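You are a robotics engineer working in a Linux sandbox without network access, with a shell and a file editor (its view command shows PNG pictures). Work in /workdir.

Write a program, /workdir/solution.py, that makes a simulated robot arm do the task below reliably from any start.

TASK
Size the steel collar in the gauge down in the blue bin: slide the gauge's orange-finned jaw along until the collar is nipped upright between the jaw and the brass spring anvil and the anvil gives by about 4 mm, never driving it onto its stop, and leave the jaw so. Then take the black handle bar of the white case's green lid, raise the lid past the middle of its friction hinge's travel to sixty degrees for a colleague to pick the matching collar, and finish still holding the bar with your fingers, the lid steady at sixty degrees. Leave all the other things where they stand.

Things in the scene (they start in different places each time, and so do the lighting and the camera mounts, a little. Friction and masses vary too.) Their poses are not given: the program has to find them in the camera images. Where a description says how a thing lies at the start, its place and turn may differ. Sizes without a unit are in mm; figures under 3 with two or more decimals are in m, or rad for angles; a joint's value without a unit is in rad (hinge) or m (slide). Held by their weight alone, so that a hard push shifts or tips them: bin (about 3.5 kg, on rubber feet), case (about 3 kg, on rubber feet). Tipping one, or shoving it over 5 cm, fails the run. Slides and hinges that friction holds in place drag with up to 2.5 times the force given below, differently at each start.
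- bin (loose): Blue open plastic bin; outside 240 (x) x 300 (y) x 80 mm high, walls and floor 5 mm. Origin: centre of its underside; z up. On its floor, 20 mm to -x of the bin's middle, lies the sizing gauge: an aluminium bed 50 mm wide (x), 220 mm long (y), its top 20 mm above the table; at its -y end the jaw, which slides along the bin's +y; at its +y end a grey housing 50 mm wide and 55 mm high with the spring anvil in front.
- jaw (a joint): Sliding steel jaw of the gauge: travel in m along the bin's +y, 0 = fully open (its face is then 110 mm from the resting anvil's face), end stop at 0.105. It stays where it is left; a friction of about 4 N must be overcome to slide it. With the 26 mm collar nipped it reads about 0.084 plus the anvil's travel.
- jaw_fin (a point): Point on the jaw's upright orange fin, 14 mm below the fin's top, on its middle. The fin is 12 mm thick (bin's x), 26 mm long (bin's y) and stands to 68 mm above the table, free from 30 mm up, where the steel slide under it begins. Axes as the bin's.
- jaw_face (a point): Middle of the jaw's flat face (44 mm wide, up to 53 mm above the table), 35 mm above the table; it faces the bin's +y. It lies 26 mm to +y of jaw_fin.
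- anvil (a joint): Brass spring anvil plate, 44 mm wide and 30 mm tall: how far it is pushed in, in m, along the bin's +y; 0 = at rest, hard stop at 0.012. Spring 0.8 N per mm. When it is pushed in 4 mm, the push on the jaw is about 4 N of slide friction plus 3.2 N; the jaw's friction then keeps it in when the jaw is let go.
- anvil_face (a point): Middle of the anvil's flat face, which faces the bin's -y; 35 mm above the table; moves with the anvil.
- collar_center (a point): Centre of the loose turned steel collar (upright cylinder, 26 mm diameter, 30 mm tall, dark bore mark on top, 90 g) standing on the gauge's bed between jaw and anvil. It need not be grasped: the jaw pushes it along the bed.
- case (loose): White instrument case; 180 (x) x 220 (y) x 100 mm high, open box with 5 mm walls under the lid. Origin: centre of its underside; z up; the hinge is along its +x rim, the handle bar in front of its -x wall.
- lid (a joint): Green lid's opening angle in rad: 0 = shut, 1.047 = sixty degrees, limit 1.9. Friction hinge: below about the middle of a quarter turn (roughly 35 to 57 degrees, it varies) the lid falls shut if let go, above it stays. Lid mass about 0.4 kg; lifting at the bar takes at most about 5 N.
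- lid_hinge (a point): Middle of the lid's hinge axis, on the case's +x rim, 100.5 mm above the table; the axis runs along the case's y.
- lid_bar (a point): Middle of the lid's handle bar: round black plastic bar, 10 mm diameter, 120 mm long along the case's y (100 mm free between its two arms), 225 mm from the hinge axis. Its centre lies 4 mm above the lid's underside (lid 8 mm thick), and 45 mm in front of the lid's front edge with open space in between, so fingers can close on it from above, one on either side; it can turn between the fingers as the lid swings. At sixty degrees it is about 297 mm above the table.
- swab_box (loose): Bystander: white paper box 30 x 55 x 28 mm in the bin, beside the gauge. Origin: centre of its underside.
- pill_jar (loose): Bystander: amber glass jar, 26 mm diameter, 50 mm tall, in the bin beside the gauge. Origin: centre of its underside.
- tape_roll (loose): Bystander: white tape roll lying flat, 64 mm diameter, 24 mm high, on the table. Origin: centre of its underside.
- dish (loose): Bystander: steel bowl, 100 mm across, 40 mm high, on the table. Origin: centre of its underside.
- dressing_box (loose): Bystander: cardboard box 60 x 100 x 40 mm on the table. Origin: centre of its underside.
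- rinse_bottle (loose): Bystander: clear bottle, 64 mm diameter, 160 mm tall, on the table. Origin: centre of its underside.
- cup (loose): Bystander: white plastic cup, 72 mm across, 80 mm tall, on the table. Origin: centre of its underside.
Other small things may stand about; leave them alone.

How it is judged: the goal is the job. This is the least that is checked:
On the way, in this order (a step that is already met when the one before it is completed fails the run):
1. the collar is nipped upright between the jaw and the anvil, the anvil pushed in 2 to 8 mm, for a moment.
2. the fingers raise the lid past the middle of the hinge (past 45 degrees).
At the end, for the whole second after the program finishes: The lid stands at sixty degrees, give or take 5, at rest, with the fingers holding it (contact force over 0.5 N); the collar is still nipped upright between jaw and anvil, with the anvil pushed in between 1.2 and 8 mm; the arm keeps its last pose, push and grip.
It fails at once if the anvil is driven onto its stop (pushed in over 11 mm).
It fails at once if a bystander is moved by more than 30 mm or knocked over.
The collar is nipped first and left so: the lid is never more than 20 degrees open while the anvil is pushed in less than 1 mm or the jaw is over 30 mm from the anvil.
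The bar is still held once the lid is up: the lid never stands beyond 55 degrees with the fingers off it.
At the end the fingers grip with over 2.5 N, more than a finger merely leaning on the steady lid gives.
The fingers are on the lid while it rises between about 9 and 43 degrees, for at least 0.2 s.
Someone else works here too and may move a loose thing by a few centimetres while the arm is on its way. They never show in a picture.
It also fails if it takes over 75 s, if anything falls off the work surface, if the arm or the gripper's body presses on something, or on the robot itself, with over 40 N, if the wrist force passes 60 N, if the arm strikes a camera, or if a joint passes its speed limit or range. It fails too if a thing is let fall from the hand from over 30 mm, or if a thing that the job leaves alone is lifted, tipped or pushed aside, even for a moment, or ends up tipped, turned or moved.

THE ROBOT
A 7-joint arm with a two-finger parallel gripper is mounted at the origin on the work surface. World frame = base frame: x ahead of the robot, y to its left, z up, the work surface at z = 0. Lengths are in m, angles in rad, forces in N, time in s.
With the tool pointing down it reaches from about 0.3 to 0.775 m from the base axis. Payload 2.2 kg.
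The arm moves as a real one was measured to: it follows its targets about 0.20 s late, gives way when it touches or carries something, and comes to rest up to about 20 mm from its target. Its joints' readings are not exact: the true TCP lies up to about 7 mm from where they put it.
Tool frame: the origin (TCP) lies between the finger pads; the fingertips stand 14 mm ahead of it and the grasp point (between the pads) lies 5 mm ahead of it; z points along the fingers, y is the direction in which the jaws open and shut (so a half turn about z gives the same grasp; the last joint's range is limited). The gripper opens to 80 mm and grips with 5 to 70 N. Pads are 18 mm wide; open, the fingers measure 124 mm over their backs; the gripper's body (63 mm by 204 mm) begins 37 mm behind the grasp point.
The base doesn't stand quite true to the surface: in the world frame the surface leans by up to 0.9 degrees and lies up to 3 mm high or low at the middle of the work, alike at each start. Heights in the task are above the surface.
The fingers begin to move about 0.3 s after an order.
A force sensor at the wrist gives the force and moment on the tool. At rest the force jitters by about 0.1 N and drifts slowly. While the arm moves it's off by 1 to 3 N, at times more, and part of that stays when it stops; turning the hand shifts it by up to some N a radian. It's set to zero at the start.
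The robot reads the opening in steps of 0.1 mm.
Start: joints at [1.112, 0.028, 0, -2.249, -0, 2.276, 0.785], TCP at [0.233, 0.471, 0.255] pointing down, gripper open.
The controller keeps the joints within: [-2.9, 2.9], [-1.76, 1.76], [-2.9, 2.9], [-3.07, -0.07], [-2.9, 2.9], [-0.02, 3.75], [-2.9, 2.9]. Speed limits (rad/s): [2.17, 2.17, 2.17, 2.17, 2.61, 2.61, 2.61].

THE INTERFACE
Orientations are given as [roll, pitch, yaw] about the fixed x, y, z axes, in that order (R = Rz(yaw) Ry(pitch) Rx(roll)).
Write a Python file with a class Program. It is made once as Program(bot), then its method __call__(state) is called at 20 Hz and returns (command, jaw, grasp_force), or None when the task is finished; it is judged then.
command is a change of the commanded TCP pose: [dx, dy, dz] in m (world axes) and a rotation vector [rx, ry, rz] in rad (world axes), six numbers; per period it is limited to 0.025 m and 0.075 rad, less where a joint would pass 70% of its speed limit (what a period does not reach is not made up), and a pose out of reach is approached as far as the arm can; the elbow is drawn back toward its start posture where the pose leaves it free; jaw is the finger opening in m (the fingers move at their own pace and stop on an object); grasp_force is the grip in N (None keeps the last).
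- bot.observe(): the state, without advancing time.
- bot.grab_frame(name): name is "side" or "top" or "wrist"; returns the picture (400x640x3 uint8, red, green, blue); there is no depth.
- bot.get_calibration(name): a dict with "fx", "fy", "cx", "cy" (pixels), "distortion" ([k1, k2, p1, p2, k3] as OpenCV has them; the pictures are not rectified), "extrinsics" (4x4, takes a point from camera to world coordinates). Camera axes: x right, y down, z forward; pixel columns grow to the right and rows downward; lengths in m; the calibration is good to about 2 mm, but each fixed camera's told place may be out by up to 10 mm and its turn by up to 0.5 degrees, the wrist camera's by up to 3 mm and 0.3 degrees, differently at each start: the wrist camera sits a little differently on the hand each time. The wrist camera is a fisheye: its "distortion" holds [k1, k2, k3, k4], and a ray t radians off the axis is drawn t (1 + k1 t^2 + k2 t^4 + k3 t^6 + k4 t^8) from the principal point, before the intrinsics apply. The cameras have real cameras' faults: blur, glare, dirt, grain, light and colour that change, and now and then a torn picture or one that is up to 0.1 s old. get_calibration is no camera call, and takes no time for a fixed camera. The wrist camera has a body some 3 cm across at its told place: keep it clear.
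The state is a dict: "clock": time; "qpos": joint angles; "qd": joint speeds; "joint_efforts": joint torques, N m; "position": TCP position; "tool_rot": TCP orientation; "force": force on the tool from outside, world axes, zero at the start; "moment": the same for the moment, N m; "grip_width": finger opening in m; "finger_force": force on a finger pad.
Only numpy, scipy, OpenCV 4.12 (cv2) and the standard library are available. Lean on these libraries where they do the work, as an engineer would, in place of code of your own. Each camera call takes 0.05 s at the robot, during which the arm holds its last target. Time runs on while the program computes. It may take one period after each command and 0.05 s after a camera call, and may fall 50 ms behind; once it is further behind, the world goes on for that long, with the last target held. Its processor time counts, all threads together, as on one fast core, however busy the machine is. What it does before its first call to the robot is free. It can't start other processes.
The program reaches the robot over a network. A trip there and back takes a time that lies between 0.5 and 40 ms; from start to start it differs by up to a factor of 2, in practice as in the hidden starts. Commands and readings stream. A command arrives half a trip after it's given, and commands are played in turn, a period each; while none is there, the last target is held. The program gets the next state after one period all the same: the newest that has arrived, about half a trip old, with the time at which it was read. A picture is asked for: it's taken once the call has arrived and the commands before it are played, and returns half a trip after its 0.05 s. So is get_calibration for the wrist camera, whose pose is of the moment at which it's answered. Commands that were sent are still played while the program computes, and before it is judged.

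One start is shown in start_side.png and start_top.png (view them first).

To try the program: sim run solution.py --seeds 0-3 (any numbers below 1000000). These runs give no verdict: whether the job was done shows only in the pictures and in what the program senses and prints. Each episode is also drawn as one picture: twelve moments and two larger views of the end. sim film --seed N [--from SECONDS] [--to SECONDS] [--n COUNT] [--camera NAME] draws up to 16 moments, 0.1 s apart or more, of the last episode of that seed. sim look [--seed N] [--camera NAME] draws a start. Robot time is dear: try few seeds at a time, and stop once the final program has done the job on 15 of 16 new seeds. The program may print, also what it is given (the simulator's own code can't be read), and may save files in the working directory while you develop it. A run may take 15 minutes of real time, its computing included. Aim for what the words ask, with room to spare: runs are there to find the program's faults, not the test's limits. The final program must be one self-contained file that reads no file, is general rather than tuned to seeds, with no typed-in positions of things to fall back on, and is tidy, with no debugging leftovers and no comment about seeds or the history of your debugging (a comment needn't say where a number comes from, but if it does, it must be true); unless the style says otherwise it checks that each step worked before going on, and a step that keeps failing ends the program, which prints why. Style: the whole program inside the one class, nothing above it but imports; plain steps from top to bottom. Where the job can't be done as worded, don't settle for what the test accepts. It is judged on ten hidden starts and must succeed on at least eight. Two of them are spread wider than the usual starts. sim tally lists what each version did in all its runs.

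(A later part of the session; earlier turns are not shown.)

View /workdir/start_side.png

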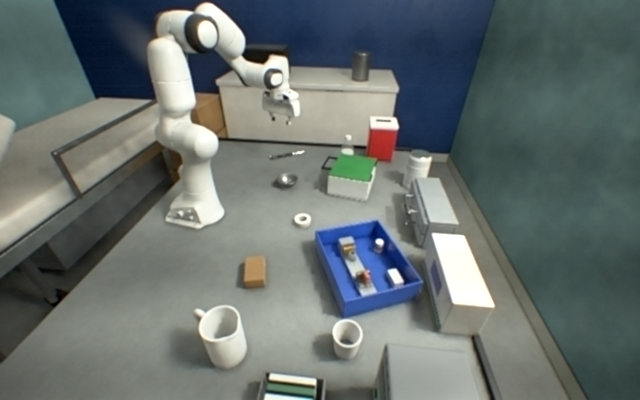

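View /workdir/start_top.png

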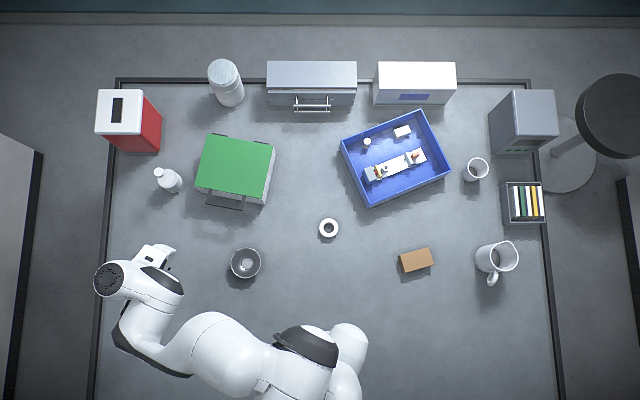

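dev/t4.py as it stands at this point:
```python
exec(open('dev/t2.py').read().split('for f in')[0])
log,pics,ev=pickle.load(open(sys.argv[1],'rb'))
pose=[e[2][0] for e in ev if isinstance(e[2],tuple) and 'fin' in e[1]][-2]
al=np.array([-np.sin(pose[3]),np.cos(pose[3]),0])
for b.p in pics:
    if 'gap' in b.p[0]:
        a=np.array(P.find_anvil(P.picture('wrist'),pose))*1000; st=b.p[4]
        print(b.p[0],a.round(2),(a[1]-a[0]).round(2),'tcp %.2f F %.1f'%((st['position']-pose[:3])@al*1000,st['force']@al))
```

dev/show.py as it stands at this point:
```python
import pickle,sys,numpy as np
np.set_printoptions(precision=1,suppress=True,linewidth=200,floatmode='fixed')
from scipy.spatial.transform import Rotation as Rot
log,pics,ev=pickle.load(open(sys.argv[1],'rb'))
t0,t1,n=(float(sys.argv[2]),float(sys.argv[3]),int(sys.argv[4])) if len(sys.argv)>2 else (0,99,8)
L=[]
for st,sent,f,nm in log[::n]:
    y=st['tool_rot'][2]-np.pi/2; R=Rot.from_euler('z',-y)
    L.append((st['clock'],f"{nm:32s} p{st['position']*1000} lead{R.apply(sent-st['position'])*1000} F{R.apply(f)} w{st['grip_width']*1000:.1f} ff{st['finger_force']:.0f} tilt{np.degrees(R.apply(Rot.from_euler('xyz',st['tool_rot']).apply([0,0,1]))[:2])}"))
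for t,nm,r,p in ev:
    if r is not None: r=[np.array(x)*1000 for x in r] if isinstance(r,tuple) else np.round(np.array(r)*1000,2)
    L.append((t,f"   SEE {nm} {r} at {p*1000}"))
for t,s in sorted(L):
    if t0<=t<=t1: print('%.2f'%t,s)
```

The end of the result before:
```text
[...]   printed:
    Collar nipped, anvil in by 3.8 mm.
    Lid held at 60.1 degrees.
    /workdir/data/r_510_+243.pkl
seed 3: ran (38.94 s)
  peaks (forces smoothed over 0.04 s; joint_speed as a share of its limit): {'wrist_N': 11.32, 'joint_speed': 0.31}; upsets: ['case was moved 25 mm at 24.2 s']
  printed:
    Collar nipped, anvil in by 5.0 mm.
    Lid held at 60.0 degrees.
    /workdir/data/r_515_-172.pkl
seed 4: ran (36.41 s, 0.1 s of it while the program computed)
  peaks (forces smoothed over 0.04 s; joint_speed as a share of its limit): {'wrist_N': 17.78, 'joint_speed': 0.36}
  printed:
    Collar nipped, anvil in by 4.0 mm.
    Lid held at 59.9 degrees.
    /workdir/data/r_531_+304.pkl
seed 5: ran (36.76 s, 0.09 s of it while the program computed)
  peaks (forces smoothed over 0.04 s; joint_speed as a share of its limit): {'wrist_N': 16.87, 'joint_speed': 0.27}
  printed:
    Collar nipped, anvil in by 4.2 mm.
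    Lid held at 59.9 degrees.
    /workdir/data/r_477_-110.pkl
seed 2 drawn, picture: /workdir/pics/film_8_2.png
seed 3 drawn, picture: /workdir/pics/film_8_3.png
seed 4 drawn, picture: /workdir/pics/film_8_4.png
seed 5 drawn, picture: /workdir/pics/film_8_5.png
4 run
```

```bash
cd /workdir; python3 dev/t4.py data/r_515_-172.pkl; python3 dev/show.py data/r_515_-172.pkl 4 99 6 | grep -v see_gap | cut -c1-170; python3 dev/show.py data/r_531_+304.pkl 7 40 6 | grep -v see_gap| cut -c1-170
```

```text
13.8 see_gap [72.2 92.8] 20.6 tcp 10.13 F -5.1
13.8 see_gap [72.2 92.8] 20.6 tcp 10.13 F -5.1
13.8 see_gap [72.2 92.8] 20.6 tcp 10.13 F -5.1
13.8 see_gap [72.2 92.8] 20.6 tcp 10.13 F -5.1
14.1 see_gap [72.2 92.8] 20.6 tcp 10.12 F -5.1
14.3 see_gap [72.6 93. ] 20.4 tcp 10.48 F -5.0
14.4 see_gap [72.6 93.2] 20.6 tcp 11.42 F -5.2
14.6 see_gap [72.6 93.2] 20.6 tcp 12.56 F -5.3
14.8 see_gap [72.6 93. ] 20.4 tcp 13.61 F -5.2
14.9 see_gap [72.4 93. ] 20.6 tcp 14.62 F -5.4
15.1 see_gap [73.  92.8] 19.8 tcp 15.39 F -6.1
15.2 see_gap [73.2 93. ] 19.8 tcp 15.69 F -6.2
15.4 see_gap [73.8 92.8] 19.0 tcp 16.08 F -6.3
15.6 see_gap [74.  92.8] 18.8 tcp 16.47 F -6.8
15.7 see_gap [74.4 92.8] 18.4 tcp 16.79 F -6.9
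15.9 see_gap [74.6 93. ] 18.4 tcp 17.05 F -7.1
16.0 see_gap [74.8 92.8] 18.0 tcp 17.27 F -7.4
16.2 see_gap [75.  92.8] 17.8 tcp 17.51 F -7.6
16.4 see_gap [75.2 93. ] 17.8 tcp 17.67 F -7.6
16.5 see_gap [75.4 92.6] 17.2 tcp 17.82 F -7.8
16.7 see_gap [75.4 92.4] 17.0 tcp 18.02 F -7.8
16.8 see_gap [75.6 92.8] 17.2 tcp 18.18 F -8.0
17.0 see_gap [75.8 92.8] 17.0 tcp 18.32 F -8.0
17.1 see_gap [76.  92.8] 16.8 tcp 18.50 F -7.8
17.3 see_gap [76.2 92.6] 16.4 tcp 18.65 F -8.1
17.7 see_gap [76.2 93. ] 16.8 tcp 18.87 F -8.2
17.7 see_gap [76.2 92.8] 16.6 tcp 18.87 F -8.2
17.7 see_gap [76.2 93. ] 16.8 tcp 18.87 F -8.2
17.9 see_gap [76.4 93. ] 16.6 tcp 18.86 F -8.0
18.3 see_gap [76.4 92. ] 15.6 tcp 19.02 F -8.4
18.3 see_gap [76.4 92. ] 15.6 tcp 19.02 F -8.4
18.3 see_gap [76.4 92. ] 15.6 tcp 19.02 F -8.4
18.6 see_gap [76.4 92. ] 15.6 tcp 19.02 F -8.3
18.9 see_gap [76.4 92. ] 15.6 tcp 19.04 F -8.4
18.9 see_gap [76.4 92. ] 15.6 tcp 19.04 F -8.4
18.9 see_gap [76.4 92. ] 15.6 tcp 19.04 F -8.4
19.2 see_gap [76.4 92. ] 15.6 tcp 19.04 F -8.3
19.6 see_gap [76.4 93. ] 16.6 tcp 19.02 F -8.0
19.6 see_gap [76.4 92. ] 15.6 tcp 19.02 F -8.0
19.6 see_gap [76.4 93. ] 16.6 tcp 19.02 F -8.0
21.5 see_gap [76.  91.6] 15.6 tcp 21.92 F -0.1
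21.5 see_gap [76.  91.6] 15.6 tcp 21.92 F -0.1
21.5 see_gap [76.  91.6] 15.6 tcp 21.92 F -0.1
4.01 move/wait                        p[ 490.4 -176.4  257.4] lead[ 4.8 -3.5  2.5] F[ 0.0  0.0 -0.3] w37.9 ff0 tilt[ 0.2 -0.4]
4.11    SEE 4.1 see_fin_grip [array([ 515.8, -172.2,    3.8, -104.7]), array([ 488.5, -240.3,   67.8])] at [ 490.5 -176.3  257.5]
4.11    SEE 4.1 see_gauge [ 515.8 -172.1    3.6 -103.8   82.2] at [ 490.5 -176.3  257.5]
4.11    SEE 4.1 see_gauge [ 515.8 -172.2    3.7 -104.6   82.2] at [ 490.5 -176.3  257.5]
4.11    SEE 4.1 see_gauge [ 515.9 -172.1    3.8 -105.0   82.0] at [ 490.5 -176.3  257.5]
4.54 grip/move                        p[ 490.3 -176.9  257.2] lead[  4.7  -9.9 -14.1] F[-0.7  0.2 -0.0] w37.9 ff0 tilt[ 0.1 -0.4]
4.84 grip/move                        p[ 488.3 -185.8  239.0] lead[  5.7 -20.4 -44.7] F[-0.3  0.7 -1.2] w37.9 ff0 tilt[-0.7  0.0]
5.14 grip/move                        p[ 486.6 -206.8  187.3] lead[  5.4 -20.8 -46.6] F[ 0.1 -0.0 -0.1] w37.9 ff0 tilt[-1.0  0.1]
5.44 grip/move                        p[ 481.2 -225.7  133.6] lead[  8.8 -13.4 -23.1] F[ 0.1 -0.4 -0.0] w37.9 ff0 tilt[-1.3  0.1]
5.74 grip/move                        p[ 479.7 -234.5  109.3] lead[ 9.4 -4.8  0.5] F[-0.2 -0.0 -0.4] w37.9 ff0 tilt[-1.5  0.1]
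6.04 grip/move                        p[ 483.7 -234.6  110.1] lead[ 9.2 -8.3 -0.1] F[-0.4 -0.1 -0.1] w37.9 ff0 tilt[-1.0  0.4]
6.34 grip/move                        p[ 486.6 -237.0  111.3] lead[ 8.1 -8.6 -2.0] F[-0.2 -0.1 -0.5] w37.9 ff0 tilt[-0.2  0.6]
6.64    SEE 6.6 see_fin_grip [array([ 514.9, -172.1,    3.4, -102.5]), array([ 488.1, -236.5,   67.4])] at [ 487.6 -238.7  111.0]
6.64 grip/zero_force/wait             p[ 487.6 -238.7  111.0] lead[ 6.9 -7.1 -1.7] F[-0.2  0.4 -0.0] w37.9 ff0 tilt[0.1 0.6]
7.00 grip/move                        p[ 487.7 -239.1  110.6] lead[ 7.0 -7.0 -4.1] F[ 0.1 -0.2  0.0] w37.9 ff0 tilt[0.1 0.6]
7.30 grip/move                        p[ 487.7 -239.7  107.3] lead[  7.2  -5.9 -11.2] F[ 0.0 -0.4 -0.5] w37.9 ff0 tilt[0.1 0.4]
7.60 grip/move                        p[ 487.4 -239.0   95.8] lead[  7.8  -5.4 -13.5] F[ 0.1 -0.5  0.1] w37.9 ff0 tilt[0.0 0.1]
7.90 grip/move                        p[ 487.6 -237.6   81.9] lead[  8.1  -5.8 -11.4] F[-0.4 -0.8  0.6] w37.9 ff0 tilt[-0.1 -0.0]
8.20 grip/move                        p[ 488.1 -237.0   71.0] lead[ 7.7 -5.9 -5.5] F[-0.3 -0.8 -0.7] w37.9 ff0 tilt[-0.1 -0.1]
8.50 grip/move/wait                   p[ 488.7 -237.1   67.2] lead[ 7.0 -5.7 -1.7] F[ 0.0 -0.4 -0.5] w37.9 ff0 tilt[-0.1 -0.1]
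8.75    SEE 8.8 see_fin_grip [array([ 514.9, -172.1,    3.4, -102.5]), array([ 488.1, -236.7,   67.4])] at [ 489.0 -237.2   67.3]
8.86 grip/zero_force/wait             p[ 489.0 -237.2   67.2] lead[ 6.7 -5.6 -1.7] F[ 0.2 -0.2 -0.6] w37.9 ff0 tilt[-0.0 -0.0]
9.16 grip/set_fingers/wait            p[ 489.1 -237.2   67.2] lead[ 6.6 -5.6 -1.6] F[0.0 0.1 0.1] w37.9 ff0 tilt[-0.0 -0.1]
9.46 grip/set_fingers/wait            p[ 489.1 -237.2   67.1] lead[ 6.6 -5.6 -1.5] F[-0.3  0.0  0.2] w22.3 ff0 tilt[-0.0 -0.1]
9.76 nip_collar                       p[ 487.5 -237.4   66.9] lead[ 8.0 -3.5 -1.1] F[-2.6  0.5  3.3] w11.8 ff25 tilt[-0.2 -0.0]
10.06 nip_collar                       p[ 487.6 -237.2   66.9] lead[6.5 6.8 0.7] F[-3.9 -1.9  4.6] w11.8 ff25 tilt[-0.3 -0.2]
10.36 nip_collar                       p[ 487.7 -236.8   66.9] lead[ 4.4 16.8  2.5] F[-4.6 -5.6  3.5] w11.8 ff25 tilt[-0.4 -0.4]
10.66 nip_collar                       p[ 488.3 -229.1   66.8] lead[ 2.8 19.7  3.6] F[-3.2 -5.2  1.6] w11.8 ff25 tilt[-0.4 -0.3]
10.96 nip_collar                       p[ 489.3 -218.8   66.8] lead[ 2.1 19.8  4.2] F[-2.8 -5.0  1.5] w11.8 ff25 tilt[-0.3 -0.3]
11.26 nip_collar                       p[ 490.3 -207.9   66.6] lead[ 1.6 19.4  4.7] F[-2.3 -5.0  0.6] w11.8 ff25 tilt[-0.3 -0.3]
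11.56 nip_collar                       p[ 491.3 -197.4   66.5] lead[ 1.3 19.3  5.0] F[-2.1 -5.0  1.0] w11.8 ff25 tilt[-0.3 -0.3]
11.86 nip_collar                       p[ 492.3 -186.9   66.4] lead[ 1.1 19.0  5.1] F[-1.5 -4.9 -0.1] w11.8 ff25 tilt[-0.3 -0.3]
12.16 nip_collar                       p[ 493.2 -176.9   66.3] lead[ 1.2 16.4  5.2] F[-1.5 -5.2  0.3] w11.8 ff25 tilt[-0.3 -0.3]
12.46 nip_collar                       p[ 493.8 -170.6   66.3] lead[ 1.1 14.5  5.4] F[-1.5 -5.4  0.0] w11.8 ff25 tilt[-0.3 -0.4]
12.76 nip_collar                       p[ 494.1 -166.8   66.2] lead[ 1.1 13.5  5.4] F[-1.5 -5.5  0.1] w11.8 ff25 tilt[-0.3 -0.4]
13.06 nip_collar                       p[ 494.4 -164.2   66.2] lead[ 1.1 13.3  5.4] F[-1.4 -5.2  0.1] w11.8 ff25 tilt[-0.3 -0.4]
13.36 nip_collar                       p[ 494.6 -161.9   66.2] lead[ 1.0 13.4  5.5] F[-1.4 -5.2  0.2] w11.8 ff25 tilt[-0.3 -0.4]
13.66 nip_collar/wait                  p[ 494.7 -159.9   66.2] lead[ 1.1 11.4  5.5] F[-1.1 -4.9  0.1] w11.8 ff25 tilt[-0.3 -0.4]
14.24 nip_collar/press_anvil           p[ 494.8 -159.7   66.2] lead[ 1.1 13.1  5.5] F[-1.2 -5.1 -0.1] w11.8 ff25 tilt[-0.3 -0.4]
14.72 nip_collar/press_anvil           p[ 495.1 -156.7   66.1] lead[ 1.0 13.1  5.5] F[-2.1 -5.0  0.1] w11.8 ff25 tilt[-0.3 -0.4]
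15.19 nip_collar/press_anvil           p[ 495.3 -154.4   66.1] lead[ 0.9 13.8  5.5] F[-1.2 -6.0  0.1] w11.8 ff25 tilt[-0.3 -0.4]
15.67 nip_collar/press_anvil           p[ 495.4 -153.3   66.1] lead[ 0.9 15.0  5.5] F[-0.8 -6.6  0.2] w11.8 ff25 tilt[-0.3 -0.4]
16.14 nip_collar/press_anvil           p[ 495.4 -152.6   66.1] lead[ 0.9 15.8  5.5] F[-1.2 -7.5  0.1] w11.8 ff25 tilt[-0.3 -0.5]
16.62 nip_collar/press_anvil           p[ 495.5 -152.0   66.1] lead[ 0.9 16.5  5.5] F[-1.2 -7.7  0.1] w11.8 ff25 tilt[-0.3 -0.5]
17.09 nip_collar/press_anvil           p[ 495.5 -151.5   66.1] lead[ 0.9 17.2  5.5] F[-1.3 -7.9  0.2] w11.8 ff25 tilt[-0.3 -0.5]
17.51 nip_collar/press_anvil/wait      p[ 495.6 -151.1   66.1] lead[ 0.9 17.2  5.5] F[-1.3 -8.2  0.0] w11.8 ff25 tilt[-0.3 -0.5]
18.03 nip_collar/press_anvil/wait      p[ 495.6 -151.1   66.1] lead[ 0.9 17.5  5.5] F[-1.3 -8.3  0.2] w11.8 ff25 tilt[-0.3 -0.5]
18.51 nip_collar/press_anvil           p[ 495.6 -151.0   66.1] lead[ 0.9 14.4  5.6] F[-1.1 -8.4  0.1] w11.8 ff25 tilt[-0.3 -0.5]
18.87 nip_collar/press_anvil/wait      p[ 495.6 -151.0   66.1] lead[ 0.9 14.4  5.5] F[-1.1 -8.4  0.2] w11.8 ff25 tilt[-0.3 -0.5]
19.40 nip_collar/press_anvil/wait      p[ 495.6 -151.0   66.1] lead[ 0.9 11.4  5.5] F[-1.1 -8.1  0.1] w11.8 ff25 tilt[-0.3 -0.5]
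19.88 nip_collar/release_jaw           p[ 495.6 -151.0   66.1] lead[0.9 7.6 5.6] F[-0.8 -7.3  0.1] w11.8 ff25 tilt[-0.3 -0.5]
20.18 nip_collar/release_jaw           p[ 495.5 -151.1   66.1] lead[1.0 4.2 5.5] F[-0.5 -5.1 -0.3] w11.8 ff25 tilt[-0.3 -0.5]
20.48 nip_collar/release_jaw           p[ 495.5 -151.2   66.1] lead[1.0 2.4 5.5] F[-0.3 -4.0 -0.6] w11.8 ff25 tilt[-0.3 -0.5]
20.77 nip_collar/release_jaw/set_fingers/wait p[ 495.5 -151.2   66.1] lead[1.0 2.4 5.5] F[-0.2 -3.6 -0.5] w11.8 ff25 tilt[-0.3 -0.5]
21.07 nip_collar/release_jaw/set_fingers/wait p[ 496.5 -148.4   66.3] lead[ 0.3 -0.5  5.3] F[-0.0  0.0  0.4] w32.5 ff0 tilt[-0.2 -0.4]
21.38 nip_collar/release_jaw/set_fingers/wait p[ 496.6 -148.1   66.3] lead[ 0.3 -0.7  5.3] F[-0.0 -0.3  0.4] w37.9 ff0 tilt[-0.2 -0.4]
21.85 move                             p[ 496.8 -148.2   66.8] lead[ 0.0 -0.7 22.4] F[0.4 0.0 0.3] w37.9 ff0 tilt[-0.2 -0.4]
22.15 move                             p[ 502.2 -149.7   87.7] lead[-5.5  0.2 50.7] F[ 0.3 -0.8 -1.0] w37.9 ff0 tilt[ 0.7 -0.6]
22.45 move                             p[ 504.6 -150.0  141.4] lead[-7.9  0.3 46.4] F[-0.4 -0.6  1.5] w37.9 ff0 tilt[ 0.9 -0.5]
22.75 move                             p[ 501.6 -148.9  189.6] lead[-4.8 -0.5 15.7] F[1.5 0.5 1.1] w37.9 ff0 tilt[ 1.2 -0.5]
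23.05 move/wait                        p[ 499.9 -148.4  202.3] lead[-3.1 -0.8  3.0] F[ 0.4 -0.2  0.3] w37.9 ff0 tilt[ 1.2 -0.5]
23.35 move                             p[ 499.6 -148.2  202.1] lead[-3.5  5.7  4.2] F[ 0.5 -0.0  0.3] w37.9 ff0 tilt[ 1.2 -0.5]
23.65 move                             p[ 501.2 -137.0  201.6] lead[-8.8 41.1 12.2] F[ 0.7 -0.9  0.6] w37.9 ff0 tilt[ 1.0 -0.3]
23.95 move                             p[505.2 -80.3 208.6] lead[-16.6  60.1  17.4] F[0.5 0.5 0.9] w37.9 ff0 tilt[0.9 0.0]
24.25 move                             p[505.0   4.8 223.1] lead[-19.8  62.9  16.9] F[1.8 1.6 0.3] w37.9 ff0 tilt[1.0 0.2]
24.55 move                             p[497.6  94.1 236.1] lead[-14.3  57.3  17.0] F[0.1 0.9 0.7] w37.9 ff0 tilt[1.1 0.3]
24.85 move                             p[491.3 170.6 254.5] lead[-5.9 41.6  8.0] F[ 0.3  0.5 -0.3] w37.9 ff0 tilt[1.3 0.7]
25.15 move                             p[490.4 219.3 263.1] lead[ 3.7 12.7  2.2] F[0.6 0.5 0.3] w37.9 ff0 tilt[1.3 0.8]
25.45 move/wait                        p[492.7 230.7 262.8] lead[5.3 1.2 2.5] F[0.0 0.2 0.7] w37.9 ff0 tilt[1.0 0.8]
25.65    SEE 25.6 see_bar_grip [array([ 568.0,  226.2,    1.6, -373.1]), array([442.3, 275.4, 109.1])] at [494.0 229.1 262.5]
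25.81 grip/move                        p[494.1 229.1 262.6] lead[ 0.0  3.4 -2.8] F[0.3 0.1 0.5] w37.9 ff0 tilt[1.0 0.7]
26.11 grip/move                        p[489.8 234.4 255.3] lead[-15.4   7.0 -29.8] F[-0.4  1.1  0.6] w37.9 ff0 tilt[0.4 0.2]
26.41 grip/move                        p[471.1 251.4 218.2] lead[-18.8   6.3 -35.6] F[ 2.0  0.1 -0.1] w37.9 ff0 tilt[-0.0 -0.2]
26.71 grip/move                        p[449.1 268.3 175.6] lead[ -8.0   3.5 -18.5] F[-0.2  0.2  0.7] w37.9 ff0 tilt[-0.1 -0.4]
27.01 grip/move                        p[439.7 275.3 156.4] lead[2.8 0.5 0.0] F[ 0.1  0.1 -0.2] w37.9 ff0 tilt[-0.2 -0.5]
27.31 grip/move                        p[441.5 274.1 156.3] lead[ 1.5  1.7 -2.9] F[-0.1 -0.3  0.1] w37.9 ff0 tilt[ 0.1 -0.5]
27.61 grip/move                        p[442.4 274.4 155.1] lead[ 0.6  1.8 -4.5] F[ 0.8 -0.0 -0.1] w37.9 ff0 tilt[ 0.4 -0.3]
27.91    SEE 27.9 see_bar_grip [array([ 565.7,  228.2,    3.4, -368.5]), array([439.8, 276.8, 110.9])] at [442.5 274.6 152.2]
27.91 grip/zero_force/wait             p[442.5 274.6 152.2] lead[ 0.5  1.6 -1.7] F[ 0.4 -0.3  0.3] w37.9 ff0 tilt[ 0.5 -0.4]
28.27 grip/move                        p[442.7 274.4 152.0] lead[-0.1  2.1 -4.2] F[-0.1 -0.0  0.1] w37.9 ff0 tilt[ 0.6 -0.4]
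28.57 grip/move                        p[442.4 274.9 148.6] lead[ -0.8   2.2 -11.4] F[ 0.1  0.7 -0.2] w37.9 ff0 tilt[ 0.6 -0.3]
28.87 grip/move                        p[440.9 275.9 136.9] lead[  0.1   2.1 -13.3] F[-0.5  0.9 -0.3] w37.9 ff0 tilt[ 0.3 -0.2]
29.17 grip/move                        p[440.0 276.6 123.1] lead[  0.7   1.9 -10.5] F[ 0.1  0.9 -0.2] w37.9 ff0 tilt[ 0.0 -0.0]
29.47 grip/move                        p[439.6 276.7 113.0] lead[ 1.1  2.0 -3.8] F[-0.2  0.8 -0.3] w37.9 ff0 tilt[-0.1 -0.0]
29.77 grip/move/wait                   p[439.6 276.7 110.5] lead[ 1.2  2.1 -1.2] F[0.1 0.8 0.0] w37.9 ff0 tilt[-0.1  0.0]
29.97    SEE 30.0 see_bar_grip [array([ 564.3,  228.2,    3.8, -366.8]), array([438.3, 276.7, 111.3])] at [439.6 276.8 110.5]
30.12 grip/zero_force/wait             p[439.6 276.8 110.5] lead[ 1.3  2.0 -1.1] F[0.1 0.7 0.4] w37.9 ff0 tilt[-0.0  0.0]
30.43 grip/set_fingers/wait            p[439.7 276.8 110.5] lead[ 1.2  2.0 -1.1] F[ 0.1 -0.1 -0.1] w37.9 ff0 tilt[-0.0  0.0]
30.73 grip/set_fingers/wait            p[439.6 276.8 110.4] lead[ 1.3  2.0 -1.0] F[-0.0 -0.1 -0.1] w17.3 ff0 tilt[-0.1  0.0]
31.02 raise_lid                        p[437.2 278.3 110.0] lead[3.7 1.3 0.0] F[-3.1 -2.3  4.6] w9.2 ff25 tilt[-0.2  0.0]
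31.32 raise_lid                        p[437.2 278.3 110.0] lead[2.9 0.5 7.4] F[-2.5 -2.1  2.3] w9.2 ff25 tilt[-0.2  0.0]
31.62 raise_lid                        p[437.3 278.3 110.3] lead[ 3.6  0.1 22.7] F[-2.1 -1.0 -4.7] w9.2 ff25 tilt[-0.2  0.1]
31.93 raise_lid                        p[437.8 278.1 118.1] lead[ 6.1  0.0 33.5] F[-2.2  0.2 -7.0] w9.2 ff25 tilt[-0.2  0.1]
32.23 raise_lid                        p[439.7 277.5 137.8] lead[ 8.5 -0.0 32.2] F[-2.0  0.4 -6.0] w9.2 ff25 tilt[-0.1  0.2]
32.52 raise_lid                        p[443.2 276.2 156.5] lead[10.9 -0.1 31.4] F[-2.8 -0.3 -6.0] w9.2 ff25 tilt[-0.0  0.2]
32.83 raise_lid                        p[447.9 274.5 174.2] lead[13.4 -0.2 31.1] F[-3.6  1.0 -4.5] w9.2 ff25 tilt[-0.1  0.1]
33.12 raise_lid                        p[453.9 272.3 191.6] lead[16.0 -0.3 30.3] F[-4.5  0.2 -4.5] w9.2 ff25 tilt[-0.1 -0.0]
33.42 raise_lid                        p[461.1 269.7 208.4] lead[18.5 -0.5 29.3] F[-4.2 -1.0 -4.5] w9.2 ff25 tilt[-0.1 -0.1]
33.73 raise_lid                        p[469.6 266.5 224.6] lead[21.1 -0.6 28.0] F[-4.1  0.2 -3.9] w9.2 ff25 tilt[-0.2 -0.2]
34.02 raise_lid                        p[479.6 262.8 240.5] lead[23.0 -0.8 26.3] F[-5.7 -1.3 -1.7] w9.2 ff25 tilt[-0.2 -0.2]
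34.33 raise_lid                        p[490.9 258.4 255.9] lead[24.6 -1.0 23.8] F[-4.4 -0.0 -3.3] w9.2 ff25 tilt[-0.2 -0.1]
34.62 raise_lid                        p[504.4 253.2 271.5] lead[25.3 -0.6 19.6] F[-3.9  1.8 -3.4] w9.2 ff25 tilt[0.2 0.3]
34.92 raise_lid                        p[517.2 248.3 283.9] lead[24.7 -0.4 15.6] F[-3.6  1.6 -2.6] w9.2 ff25 tilt[0.2 0.4]
35.23 raise_lid                        p[527.9 244.2 292.7] lead[21.6 -0.4 11.5] F[-4.5  0.3 -2.6] w9.2 ff25 tilt[0.1 0.4]
35.52 raise_lid                        p[534.8 241.6 297.8] lead[19.3 -0.5  9.2] F[-4.8  0.2 -2.2] w9.2 ff25 tilt[0.0 0.3]
35.83 raise_lid                        p[539.1 240.0 300.8] lead[17.7 -0.5  7.7] F[-4.9  0.5 -0.7] w9.2 ff25 tilt[0.0 0.3]
36.12 raise_lid                        p[541.6 239.0 302.5] lead[16.7 -0.5  6.9] F[-5.4  0.4 -1.0] w9.2 ff25 tilt[-0.0  0.3]
36.42 raise_lid                        p[543.5 238.3 303.7] lead[16.1 -0.4  6.5] F[-5.6  0.2 -0.7] w9.2 ff25 tilt[0.0 0.3]
36.73 raise_lid/wait                   p[544.5 237.9 304.4] lead[15.0 -0.4  5.8] F[-5.5  0.4 -0.7] w9.2 ff25 tilt[0.0 0.3]
37.02 raise_lid/wait                   p[544.7 237.8 304.4] lead[14.9 -0.4  5.7] F[-5.5  0.4 -0.7] w9.2 ff25 tilt[0.0 0.3]
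37.33 raise_lid/wait                   p[544.8 237.8 304.5] lead[14.7 -0.4  5.6] F[-5.3  0.5 -0.5] w9.2 ff25 tilt[0.0 0.3]
7.03 grip/set_fingers/wait            p[526.6 243.6  60.5] lead[ 7.0  1.2 -2.1] F[ 0.1 -0.1  0.0] w31.8 ff0 tilt[0.1 0.1]
7.33 grip/set_fingers/wait            p[521.7 243.7  60.2] lead[11.9  1.0 -1.7] F[-3.6  0.3  2.5] w12.1 ff25 tilt[-0.6 -0.1]
7.63 nip_collar                       p[521.7 243.8  60.2] lead[10.7  9.7 -1.0] F[-3.8 -1.6  2.4] w12.1 ff25 tilt[-0.6 -0.0]
7.93 nip_collar                       p[521.6 244.3  60.2] lead[ 9.7 19.7 -0.3] F[-2.5 -4.1  0.2] w12.1 ff25 tilt[-0.6 -0.2]
8.23 nip_collar                       p[521.7 250.8  60.2] lead[ 9.0 23.7 -0.2] F[-2.2 -4.7  0.8] w12.1 ff25 tilt[-0.4 -0.0]
8.53 nip_collar                       p[521.8 261.3  60.1] lead[ 8.1 23.7  0.1] F[-3.3 -5.1  0.3] w12.0 ff25 tilt[-0.1  0.1]
8.83 nip_collar                       p[521.9 271.8  60.1] lead[ 7.6 23.7  0.2] F[-2.1 -4.8  0.4] w12.0 ff25 tilt[0.1 0.2]
9.13 nip_collar                       p[522.1 282.1  60.0] lead[ 7.3 23.7  0.4] F[-1.6 -5.2  1.4] w12.0 ff25 tilt[0.1 0.2]
9.43 nip_collar                       p[522.2 291.9  59.9] lead[ 6.9 21.2  0.6] F[-2.1 -4.3  0.5] w12.0 ff25 tilt[0.1 0.2]
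9.73 nip_collar                       p[522.3 298.2  59.9] lead[ 6.6 19.2  0.7] F[-1.9 -5.2  0.5] w12.0 ff25 tilt[0.1 0.1]
10.03 nip_collar                       p[522.4 302.2  59.9] lead[ 6.4 18.0  0.8] F[-2.3 -5.0  0.3] w12.0 ff25 tilt[0.1 0.1]
10.33 nip_collar                       p[522.4 304.7  59.9] lead[ 6.0 17.9  0.9] F[-2.3 -5.1  0.5] w12.0 ff25 tilt[0.1 0.1]
10.63 nip_collar                       p[522.4 306.9  59.8] lead[ 5.7 18.0  1.0] F[-1.9 -5.0  0.2] w12.0 ff25 tilt[0.1 0.1]
10.93 nip_collar/wait                  p[522.5 308.8  59.8] lead[ 5.6 16.1  1.0] F[-1.6 -4.5  0.4] w12.0 ff25 tilt[0.1 0.1]
11.51 nip_collar/press_anvil           p[522.5 309.2  59.9] lead[ 5.6 17.8  1.0] F[-1.5 -4.6  0.3] w12.0 ff25 tilt[0.1 0.1]
11.97 nip_collar/press_anvil           p[522.5 312.0  59.8] lead[ 5.5 17.9  1.1] F[-1.4 -4.9  0.6] w12.0 ff25 tilt[0.1 0.1]
12.43 nip_collar/press_anvil           p[522.6 315.0  59.8] lead[ 5.5 18.0  1.1] F[-1.6 -5.1  0.5] w12.0 ff25 tilt[0.1 0.1]
12.90 nip_collar/press_anvil           p[522.6 316.3  59.8] lead[ 5.4 19.6  1.1] F[-1.7 -6.1  0.7] w12.0 ff25 tilt[0.1 0.0]
13.36 nip_collar/press_anvil           p[522.6 317.2  59.8] lead[ 5.1 20.7  1.3] F[-1.9 -6.6  1.0] w12.0 ff25 tilt[ 0.0 -0.0]
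13.82 nip_collar/press_anvil           p[522.6 317.9  59.8] lead[ 4.9 21.3  1.4] F[-1.6 -7.1  0.7] w12.0 ff25 tilt[ 0.0 -0.1]
14.29 nip_collar/press_anvil           p[522.6 318.4  59.8] lead[ 4.8 22.0  1.5] F[-1.6 -7.6  0.6] w12.0 ff25 tilt[-0.0 -0.1]
14.75 nip_collar/press_anvil           p[522.7 318.9  59.8] lead[ 4.7 22.7  1.5] F[-1.4 -7.9  0.8] w12.0 ff25 tilt[-0.0 -0.1]
15.11 nip_collar/press_anvil/wait      p[522.7 319.1  59.8] lead[ 4.6 22.5  1.5] F[-1.5 -8.3  0.7] w12.0 ff25 tilt[-0.0 -0.2]
15.57 nip_collar/release_jaw           p[522.7 319.1  59.8] lead[ 4.5 16.1  1.6] F[-1.5 -8.3  0.9] w12.0 ff25 tilt[-0.0 -0.2]
15.87 nip_collar/release_jaw           p[522.7 319.0  59.8] lead[ 4.2 10.5  1.7] F[-2.0 -7.1  0.9] w12.0 ff25 tilt[-0.0 -0.2]
16.17 nip_collar/release_jaw           p[522.7 318.9  59.8] lead[3.7 7.2 1.9] F[-2.3 -5.1  0.9] w12.0 ff25 tilt[-0.0 -0.2]
16.47 nip_collar/release_jaw           p[522.7 318.9  59.7] lead[3.2 5.3 2.1] F[-2.2 -4.1  1.0] w12.0 ff25 tilt[-0.1 -0.2]
16.77 nip_collar/release_jaw/set_fingers/wait p[522.7 318.8  59.7] lead[3.2 5.4 2.1] F[-1.8 -3.6  0.9] w12.0 ff25 tilt[-0.1 -0.2]
17.07 nip_collar/release_jaw/set_fingers/wait p[521.9 320.9  59.9] lead[4.0 3.3 1.9] F[ 0.0  0.7 -0.1] w32.6 ff0 tilt[-0.0 -0.0]
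17.37 nip_collar/release_jaw/set_fingers/wait p[521.9 321.0  60.0] lead[4.0 3.1 1.8] F[-0.1  0.5 -0.2] w37.9 ff0 tilt[-0.0 -0.0]
17.83 move                             p[522.1 321.2  60.2] lead[ 3.8  3.0 20.0] F[-0.3  0.3 -0.0] w37.9 ff0 tilt[-0.0 -0.0]
18.13 move                             p[527.5 324.6  78.8] lead[-1.6 -0.4 53.0] F[ 0.2  0.5 -0.6] w37.9 ff0 tilt[0.9 0.6]
18.43 move                             p[530.3 326.6 135.3] lead[-4.4 -2.4 48.1] F[-0.8  0.9  0.5] w37.9 ff0 tilt[1.1 0.8]
18.73 move                             p[528.5 325.8 185.7] lead[-2.6 -1.6 16.1] F[0.6 0.1 0.7] w37.9 ff0 tilt[1.2 0.9]
19.03 move/wait                        p[527.1 325.0 197.9] lead[-1.2 -0.8  3.9] F[ 0.1  0.2 -0.0] w37.9 ff0 tilt[1.1 0.9]
19.33 move                             p[527.0 324.9 197.8] lead[-1.4 -6.7  4.9] F[ 0.2  0.1 -0.4] w37.9 ff0 tilt[1.1 0.8]
19.63 move                             p[528.4 318.5 197.2] lead[ -4.6 -43.0  11.7] F[0.1 0.8 0.4] w37.9 ff0 tilt[0.9 0.7]
19.93 move                             p[532.2 268.2 202.2] lead[-10.6 -64.5  17.1] F[ 1.3  1.0 -0.1] w37.9 ff0 tilt[0.5 0.0]
20.23 move                             p[531.2 188.0 215.4] lead[-12.7 -70.6  16.4] F[0.7 2.1 0.4] w37.9 ff0 tilt[ 0.2 -0.5]
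20.53 move                             p[526.2  98.1 229.1] lead[-10.9 -66.9  15.2] F[-0.0 -1.1  0.3] w37.9 ff0 tilt[ 0.3 -0.4]
20.83 move                             p[520.3  13.4 241.5] lead[ -8.2 -53.7  13.2] F[-0.4  0.1 -0.8] w37.9 ff0 tilt[0.9 0.0]
21.13 move                             p[513.9 -52.0 251.2] lead[ -4.8 -30.8   9.7] F[-0.4  0.4  0.2] w37.9 ff0 tilt[1.0 0.2]
21.43 move                             p[508.6 -84.4 254.7] lead[-1.5 -4.2  7.1] F[ 0.1 -0.2  0.2] w37.9 ff0 tilt[1.0 0.3]
21.73 move/wait                        p[508.2 -86.1 254.9] lead[-1.3 -2.4  6.9] F[-0.2  0.6 -0.3] w37.9 ff0 tilt[1.0 0.3]
21.83    SEE 21.8 see_bar_grip [array([ 597.9, -105.3,   -2.1,  -63.0]), array([463.1, -96.8, 105.4])] at [508.3 -85.5 254.9]
22.09 grip/move                        p[508.2 -85.7 254.9] lead[-6.9 -4.0 -9.2] F[ 0.3  0.6 -0.0] w37.9 ff0 tilt[1.0 0.3]
22.39 grip/move                        p[497.9 -86.8 239.5] lead[-12.0  -5.2 -38.0] F[2.0 0.9 0.8] w37.9 ff0 tilt[0.2 0.3]
22.69 grip/move                        p[480.2 -89.6 193.4] lead[ -9.0  -4.1 -33.5] F[ 0.6 -0.2 -0.8] w37.9 ff0 tilt[-0.1 -0.1]
22.99 grip/move                        p[466.5 -90.9 155.6] lead[ 0.8 -2.6 -6.4] F[-0.5  0.5 -0.8] w37.9 ff0 tilt[-0.3 -0.1]
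23.29 grip/move                        p[464.9 -91.2 149.2] lead[ 2.0 -3.9 -0.5] F[-0.2  0.6  0.2] w37.9 ff0 tilt[-0.3 -0.1]
23.59 grip/move                        p[465.0 -93.6 149.3] lead[ 0.7 -4.4 -1.8] F[ 0.0  0.4 -0.5] w37.9 ff0 tilt[-0.1 -0.0]
23.89    SEE 23.9 see_bar_grip [array([ 595.1, -104.7,    5.3,  -58.7]), array([460.3, -96.8, 112.8])] at [464.1 -95.9 148.8]
23.89 grip/move                        p[464.1 -95.9 148.8] lead[ 1.2 -2.1 -0.9] F[-0.2  0.4 -0.1] w37.9 ff0 tilt[-0.0  0.0]
24.24 grip/move                        p[464.1 -95.8 148.6] lead[-2.1 -3.1  5.6] F[-0.2  0.5 -0.2] w37.9 ff0 tilt[-0.0  0.1]
24.54 grip/move                        p[464.2 -97.0 149.8] lead[-4.3 -2.2  7.3] F[-0.2  0.7 -0.3] w37.9 ff0 tilt[0.1 0.1]
24.84 grip/move/wait                   p[463.1 -96.7 152.3] lead[-4.9 -2.4  6.7] F[ 0.1  0.3 -0.3] w37.9 ff0 tilt[0.4 0.2]
25.09    SEE 25.1 see_bar_grip [array([ 597.8, -102.8,   -1.6,  -59.1]), array([463.1, -94.8, 105.9])] at [462.0 -96.3 153.8]
25.20 grip/zero_force/wait             p[461.8 -96.3 154.0] lead[-3.5 -2.8  5.0] F[ 0.2  0.6 -0.4] w37.9 ff0 tilt[0.5 0.3]
25.50 grip/move                        p[461.6 -96.2 153.9] lead[-3.8 -3.1  2.5] F[-0.0 -0.3  0.0] w37.9 ff0 tilt[0.5 0.3]
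25.80 grip/move                        p[459.6 -95.5 152.4] lead[-1.5 -3.7 -5.8] F[-0.1 -0.1  0.4] w37.9 ff0 tilt[0.2 0.4]
26.10 grip/move                        p[456.7 -94.5 147.0] lead[  4.2  -4.8 -16.1] F[ 0.1 -0.2  1.1] w37.9 ff0 tilt[-0.2  0.4]
26.40 grip/move                        p[457.4 -94.6 130.9] lead[  6.9  -4.8 -15.9] F[-0.9 -0.5 -0.1] w37.9 ff0 tilt[-0.2  0.2]
26.70 grip/move                        p[457.6 -94.4 114.7] lead[10.1 -5.0 -9.2] F[ 0.5 -0.1  0.4] w37.9 ff0 tilt[-0.1  0.0]
27.00 grip/move                        p[460.3 -94.7 106.9] lead[ 9.8 -5.0 -3.2] F[0.1 0.2 0.2] w37.9 ff0 tilt[-0.1 -0.0]
27.30 grip/move/wait                   p[463.1 -95.2 105.8] lead[ 7.5 -4.6 -2.0] F[0.1 0.1 0.6] w37.9 ff0 tilt[ 0.0 -0.0]
27.45    SEE 27.4 see_bar_grip [array([ 597.9, -101.9,   -0.8,  -53.3]), array([463.1, -94.7, 106.7])] at [463.6 -95.3 105.9]
27.65 grip/set_fingers/wait            p[463.6 -95.3 105.9] lead[ 7.0 -4.5 -2.1] F[0.0 0.0 0.7] w37.9 ff0 tilt[ 0.0 -0.0]
27.95 grip/set_fingers/wait            p[463.6 -95.3 105.9] lead[ 7.0 -4.5 -2.1] F[ 0.0 -0.1 -0.0] w37.9 ff0 tilt[0.0 0.0]
28.25 grip/set_fingers/wait            p[461.1 -95.4 105.4] lead[ 9.5 -4.3 -1.6] F[-15.0   2.0  13.9] w12.5 ff7 tilt[-0.3  0.1]
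28.55 raise_lid                        p[459.3 -95.2 105.5] lead[10.8 -4.4 -0.4] F[-3.1 -0.2  1.9] w9.2 ff25 tilt[-0.5  0.1]
28.85 raise_lid                        p[459.4 -95.2 105.6] lead[ 9.9 -4.4  8.4] F[-3.9 -0.1  1.9] w9.2 ff25 tilt[-0.5  0.1]
29.15 raise_lid                        p[459.6 -95.3 105.9] lead[10.1 -4.3 24.7] F[-3.6  0.6 -3.9] w9.2 ff25 tilt[-0.4  0.1]
29.45 raise_lid                        p[460.2 -95.3 117.2] lead[11.8 -4.4 32.2] F[-3.7  0.6 -3.7] w9.2 ff25 tilt[-0.6  0.2]
29.75 raise_lid                        p[462.5 -95.4 137.3] lead[13.5 -4.4 30.5] F[-4.1 -0.5 -3.6] w9.2 ff25 tilt[-0.6  0.3]
30.05 raise_lid                        p[466.5 -95.7 156.3] lead[15.2 -4.5 29.6] F[-4.2 -0.0 -3.0] w9.2 ff25 tilt[-0.6  0.3]
30.35 raise_lid                        p[471.9 -96.0 174.7] lead[16.5 -4.4 28.9] F[-4.9  1.3 -3.4] w9.2 ff25 tilt[-0.5  0.4]
30.65 raise_lid                        p[479.0 -96.4 193.1] lead[17.8 -4.3 27.5] F[-4.9  0.5 -2.2] w9.2 ff25 tilt[-0.5  0.4]
30.95 raise_lid                        p[487.6 -96.9 210.8] lead[18.8 -4.3 26.1] F[-4.2  0.4 -2.1] w9.2 ff25 tilt[-0.4  0.5]
31.25 raise_lid                        p[497.7 -97.5 227.8] lead[19.8 -4.2 24.3] F[-4.5 -0.3 -0.9] w9.2 ff25 tilt[-0.3  0.5]
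31.55 raise_lid                        p[510.1 -98.2 245.2] lead[20.3 -4.3 20.8] F[-1.0 -0.5 -3.8] w9.2 ff25 tilt[0.3 0.4]
31.85 raise_lid                        p[522.7 -98.9 259.8] lead[21.9 -4.3 18.7] F[-1.5 -0.3 -2.9] w9.2 ff25 tilt[0.5 0.4]
32.15 raise_lid                        p[535.9 -99.8 272.8] lead[23.4 -4.3 16.5] F[-2.3  0.8 -4.0] w9.2 ff25 tilt[0.5 0.4]
32.45 raise_lid                        p[ 549.6 -100.6  284.2] lead[20.8 -4.2 12.2] F[-3.0  0.8 -2.9] w9.2 ff25 tilt[0.5 0.4]
32.75 raise_lid                        p[ 559.6 -101.2  291.6] lead[17.3 -4.2  8.7] F[-2.6  0.9 -0.7] w9.2 ff25 tilt[0.4 0.4]
33.05 raise_lid                        p[ 565.9 -101.6  295.7] lead[14.8 -4.1  6.7] F[-3.7  0.2 -0.7] w9.2 ff25 tilt[0.4 0.4]
33.35 raise_lid                        p[ 569.5 -101.8  298.0] lead[13.3 -4.1  5.5] F[-3.6  0.9 -0.1] w9.2 ff25 tilt[0.4 0.4]
33.65 raise_lid                        p[ 571.7 -102.0  299.4] lead[12.5 -4.0  5.0] F[-3.7  0.8 -0.3] w9.2 ff25 tilt[0.4 0.4]
33.95 raise_lid/wait                   p[ 573.0 -102.1  300.1] lead[11.9 -4.0  4.7] F[-3.6  0.6 -0.1] w9.2 ff25 tilt[0.4 0.4]
34.25 raise_lid/wait                   p[ 573.5 -102.1  300.4] lead[11.4 -3.9  4.4] F[-3.8  0.9 -0.0] w9.2 ff25 tilt[0.3 0.4]
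34.55 raise_lid/wait                   p[ 573.5 -102.1  300.4] lead[11.4 -4.0  4.4] F[-3.7  0.9 -0.1] w9.2 ff25 tilt[0.3 0.4]
34.85                                  p[ 573.5 -102.1  300.4] lead[11.4 -4.0  4.4] F[-3.6  0.8 -0.1] w9.2 ff25 tilt[0.3 0.4]
```

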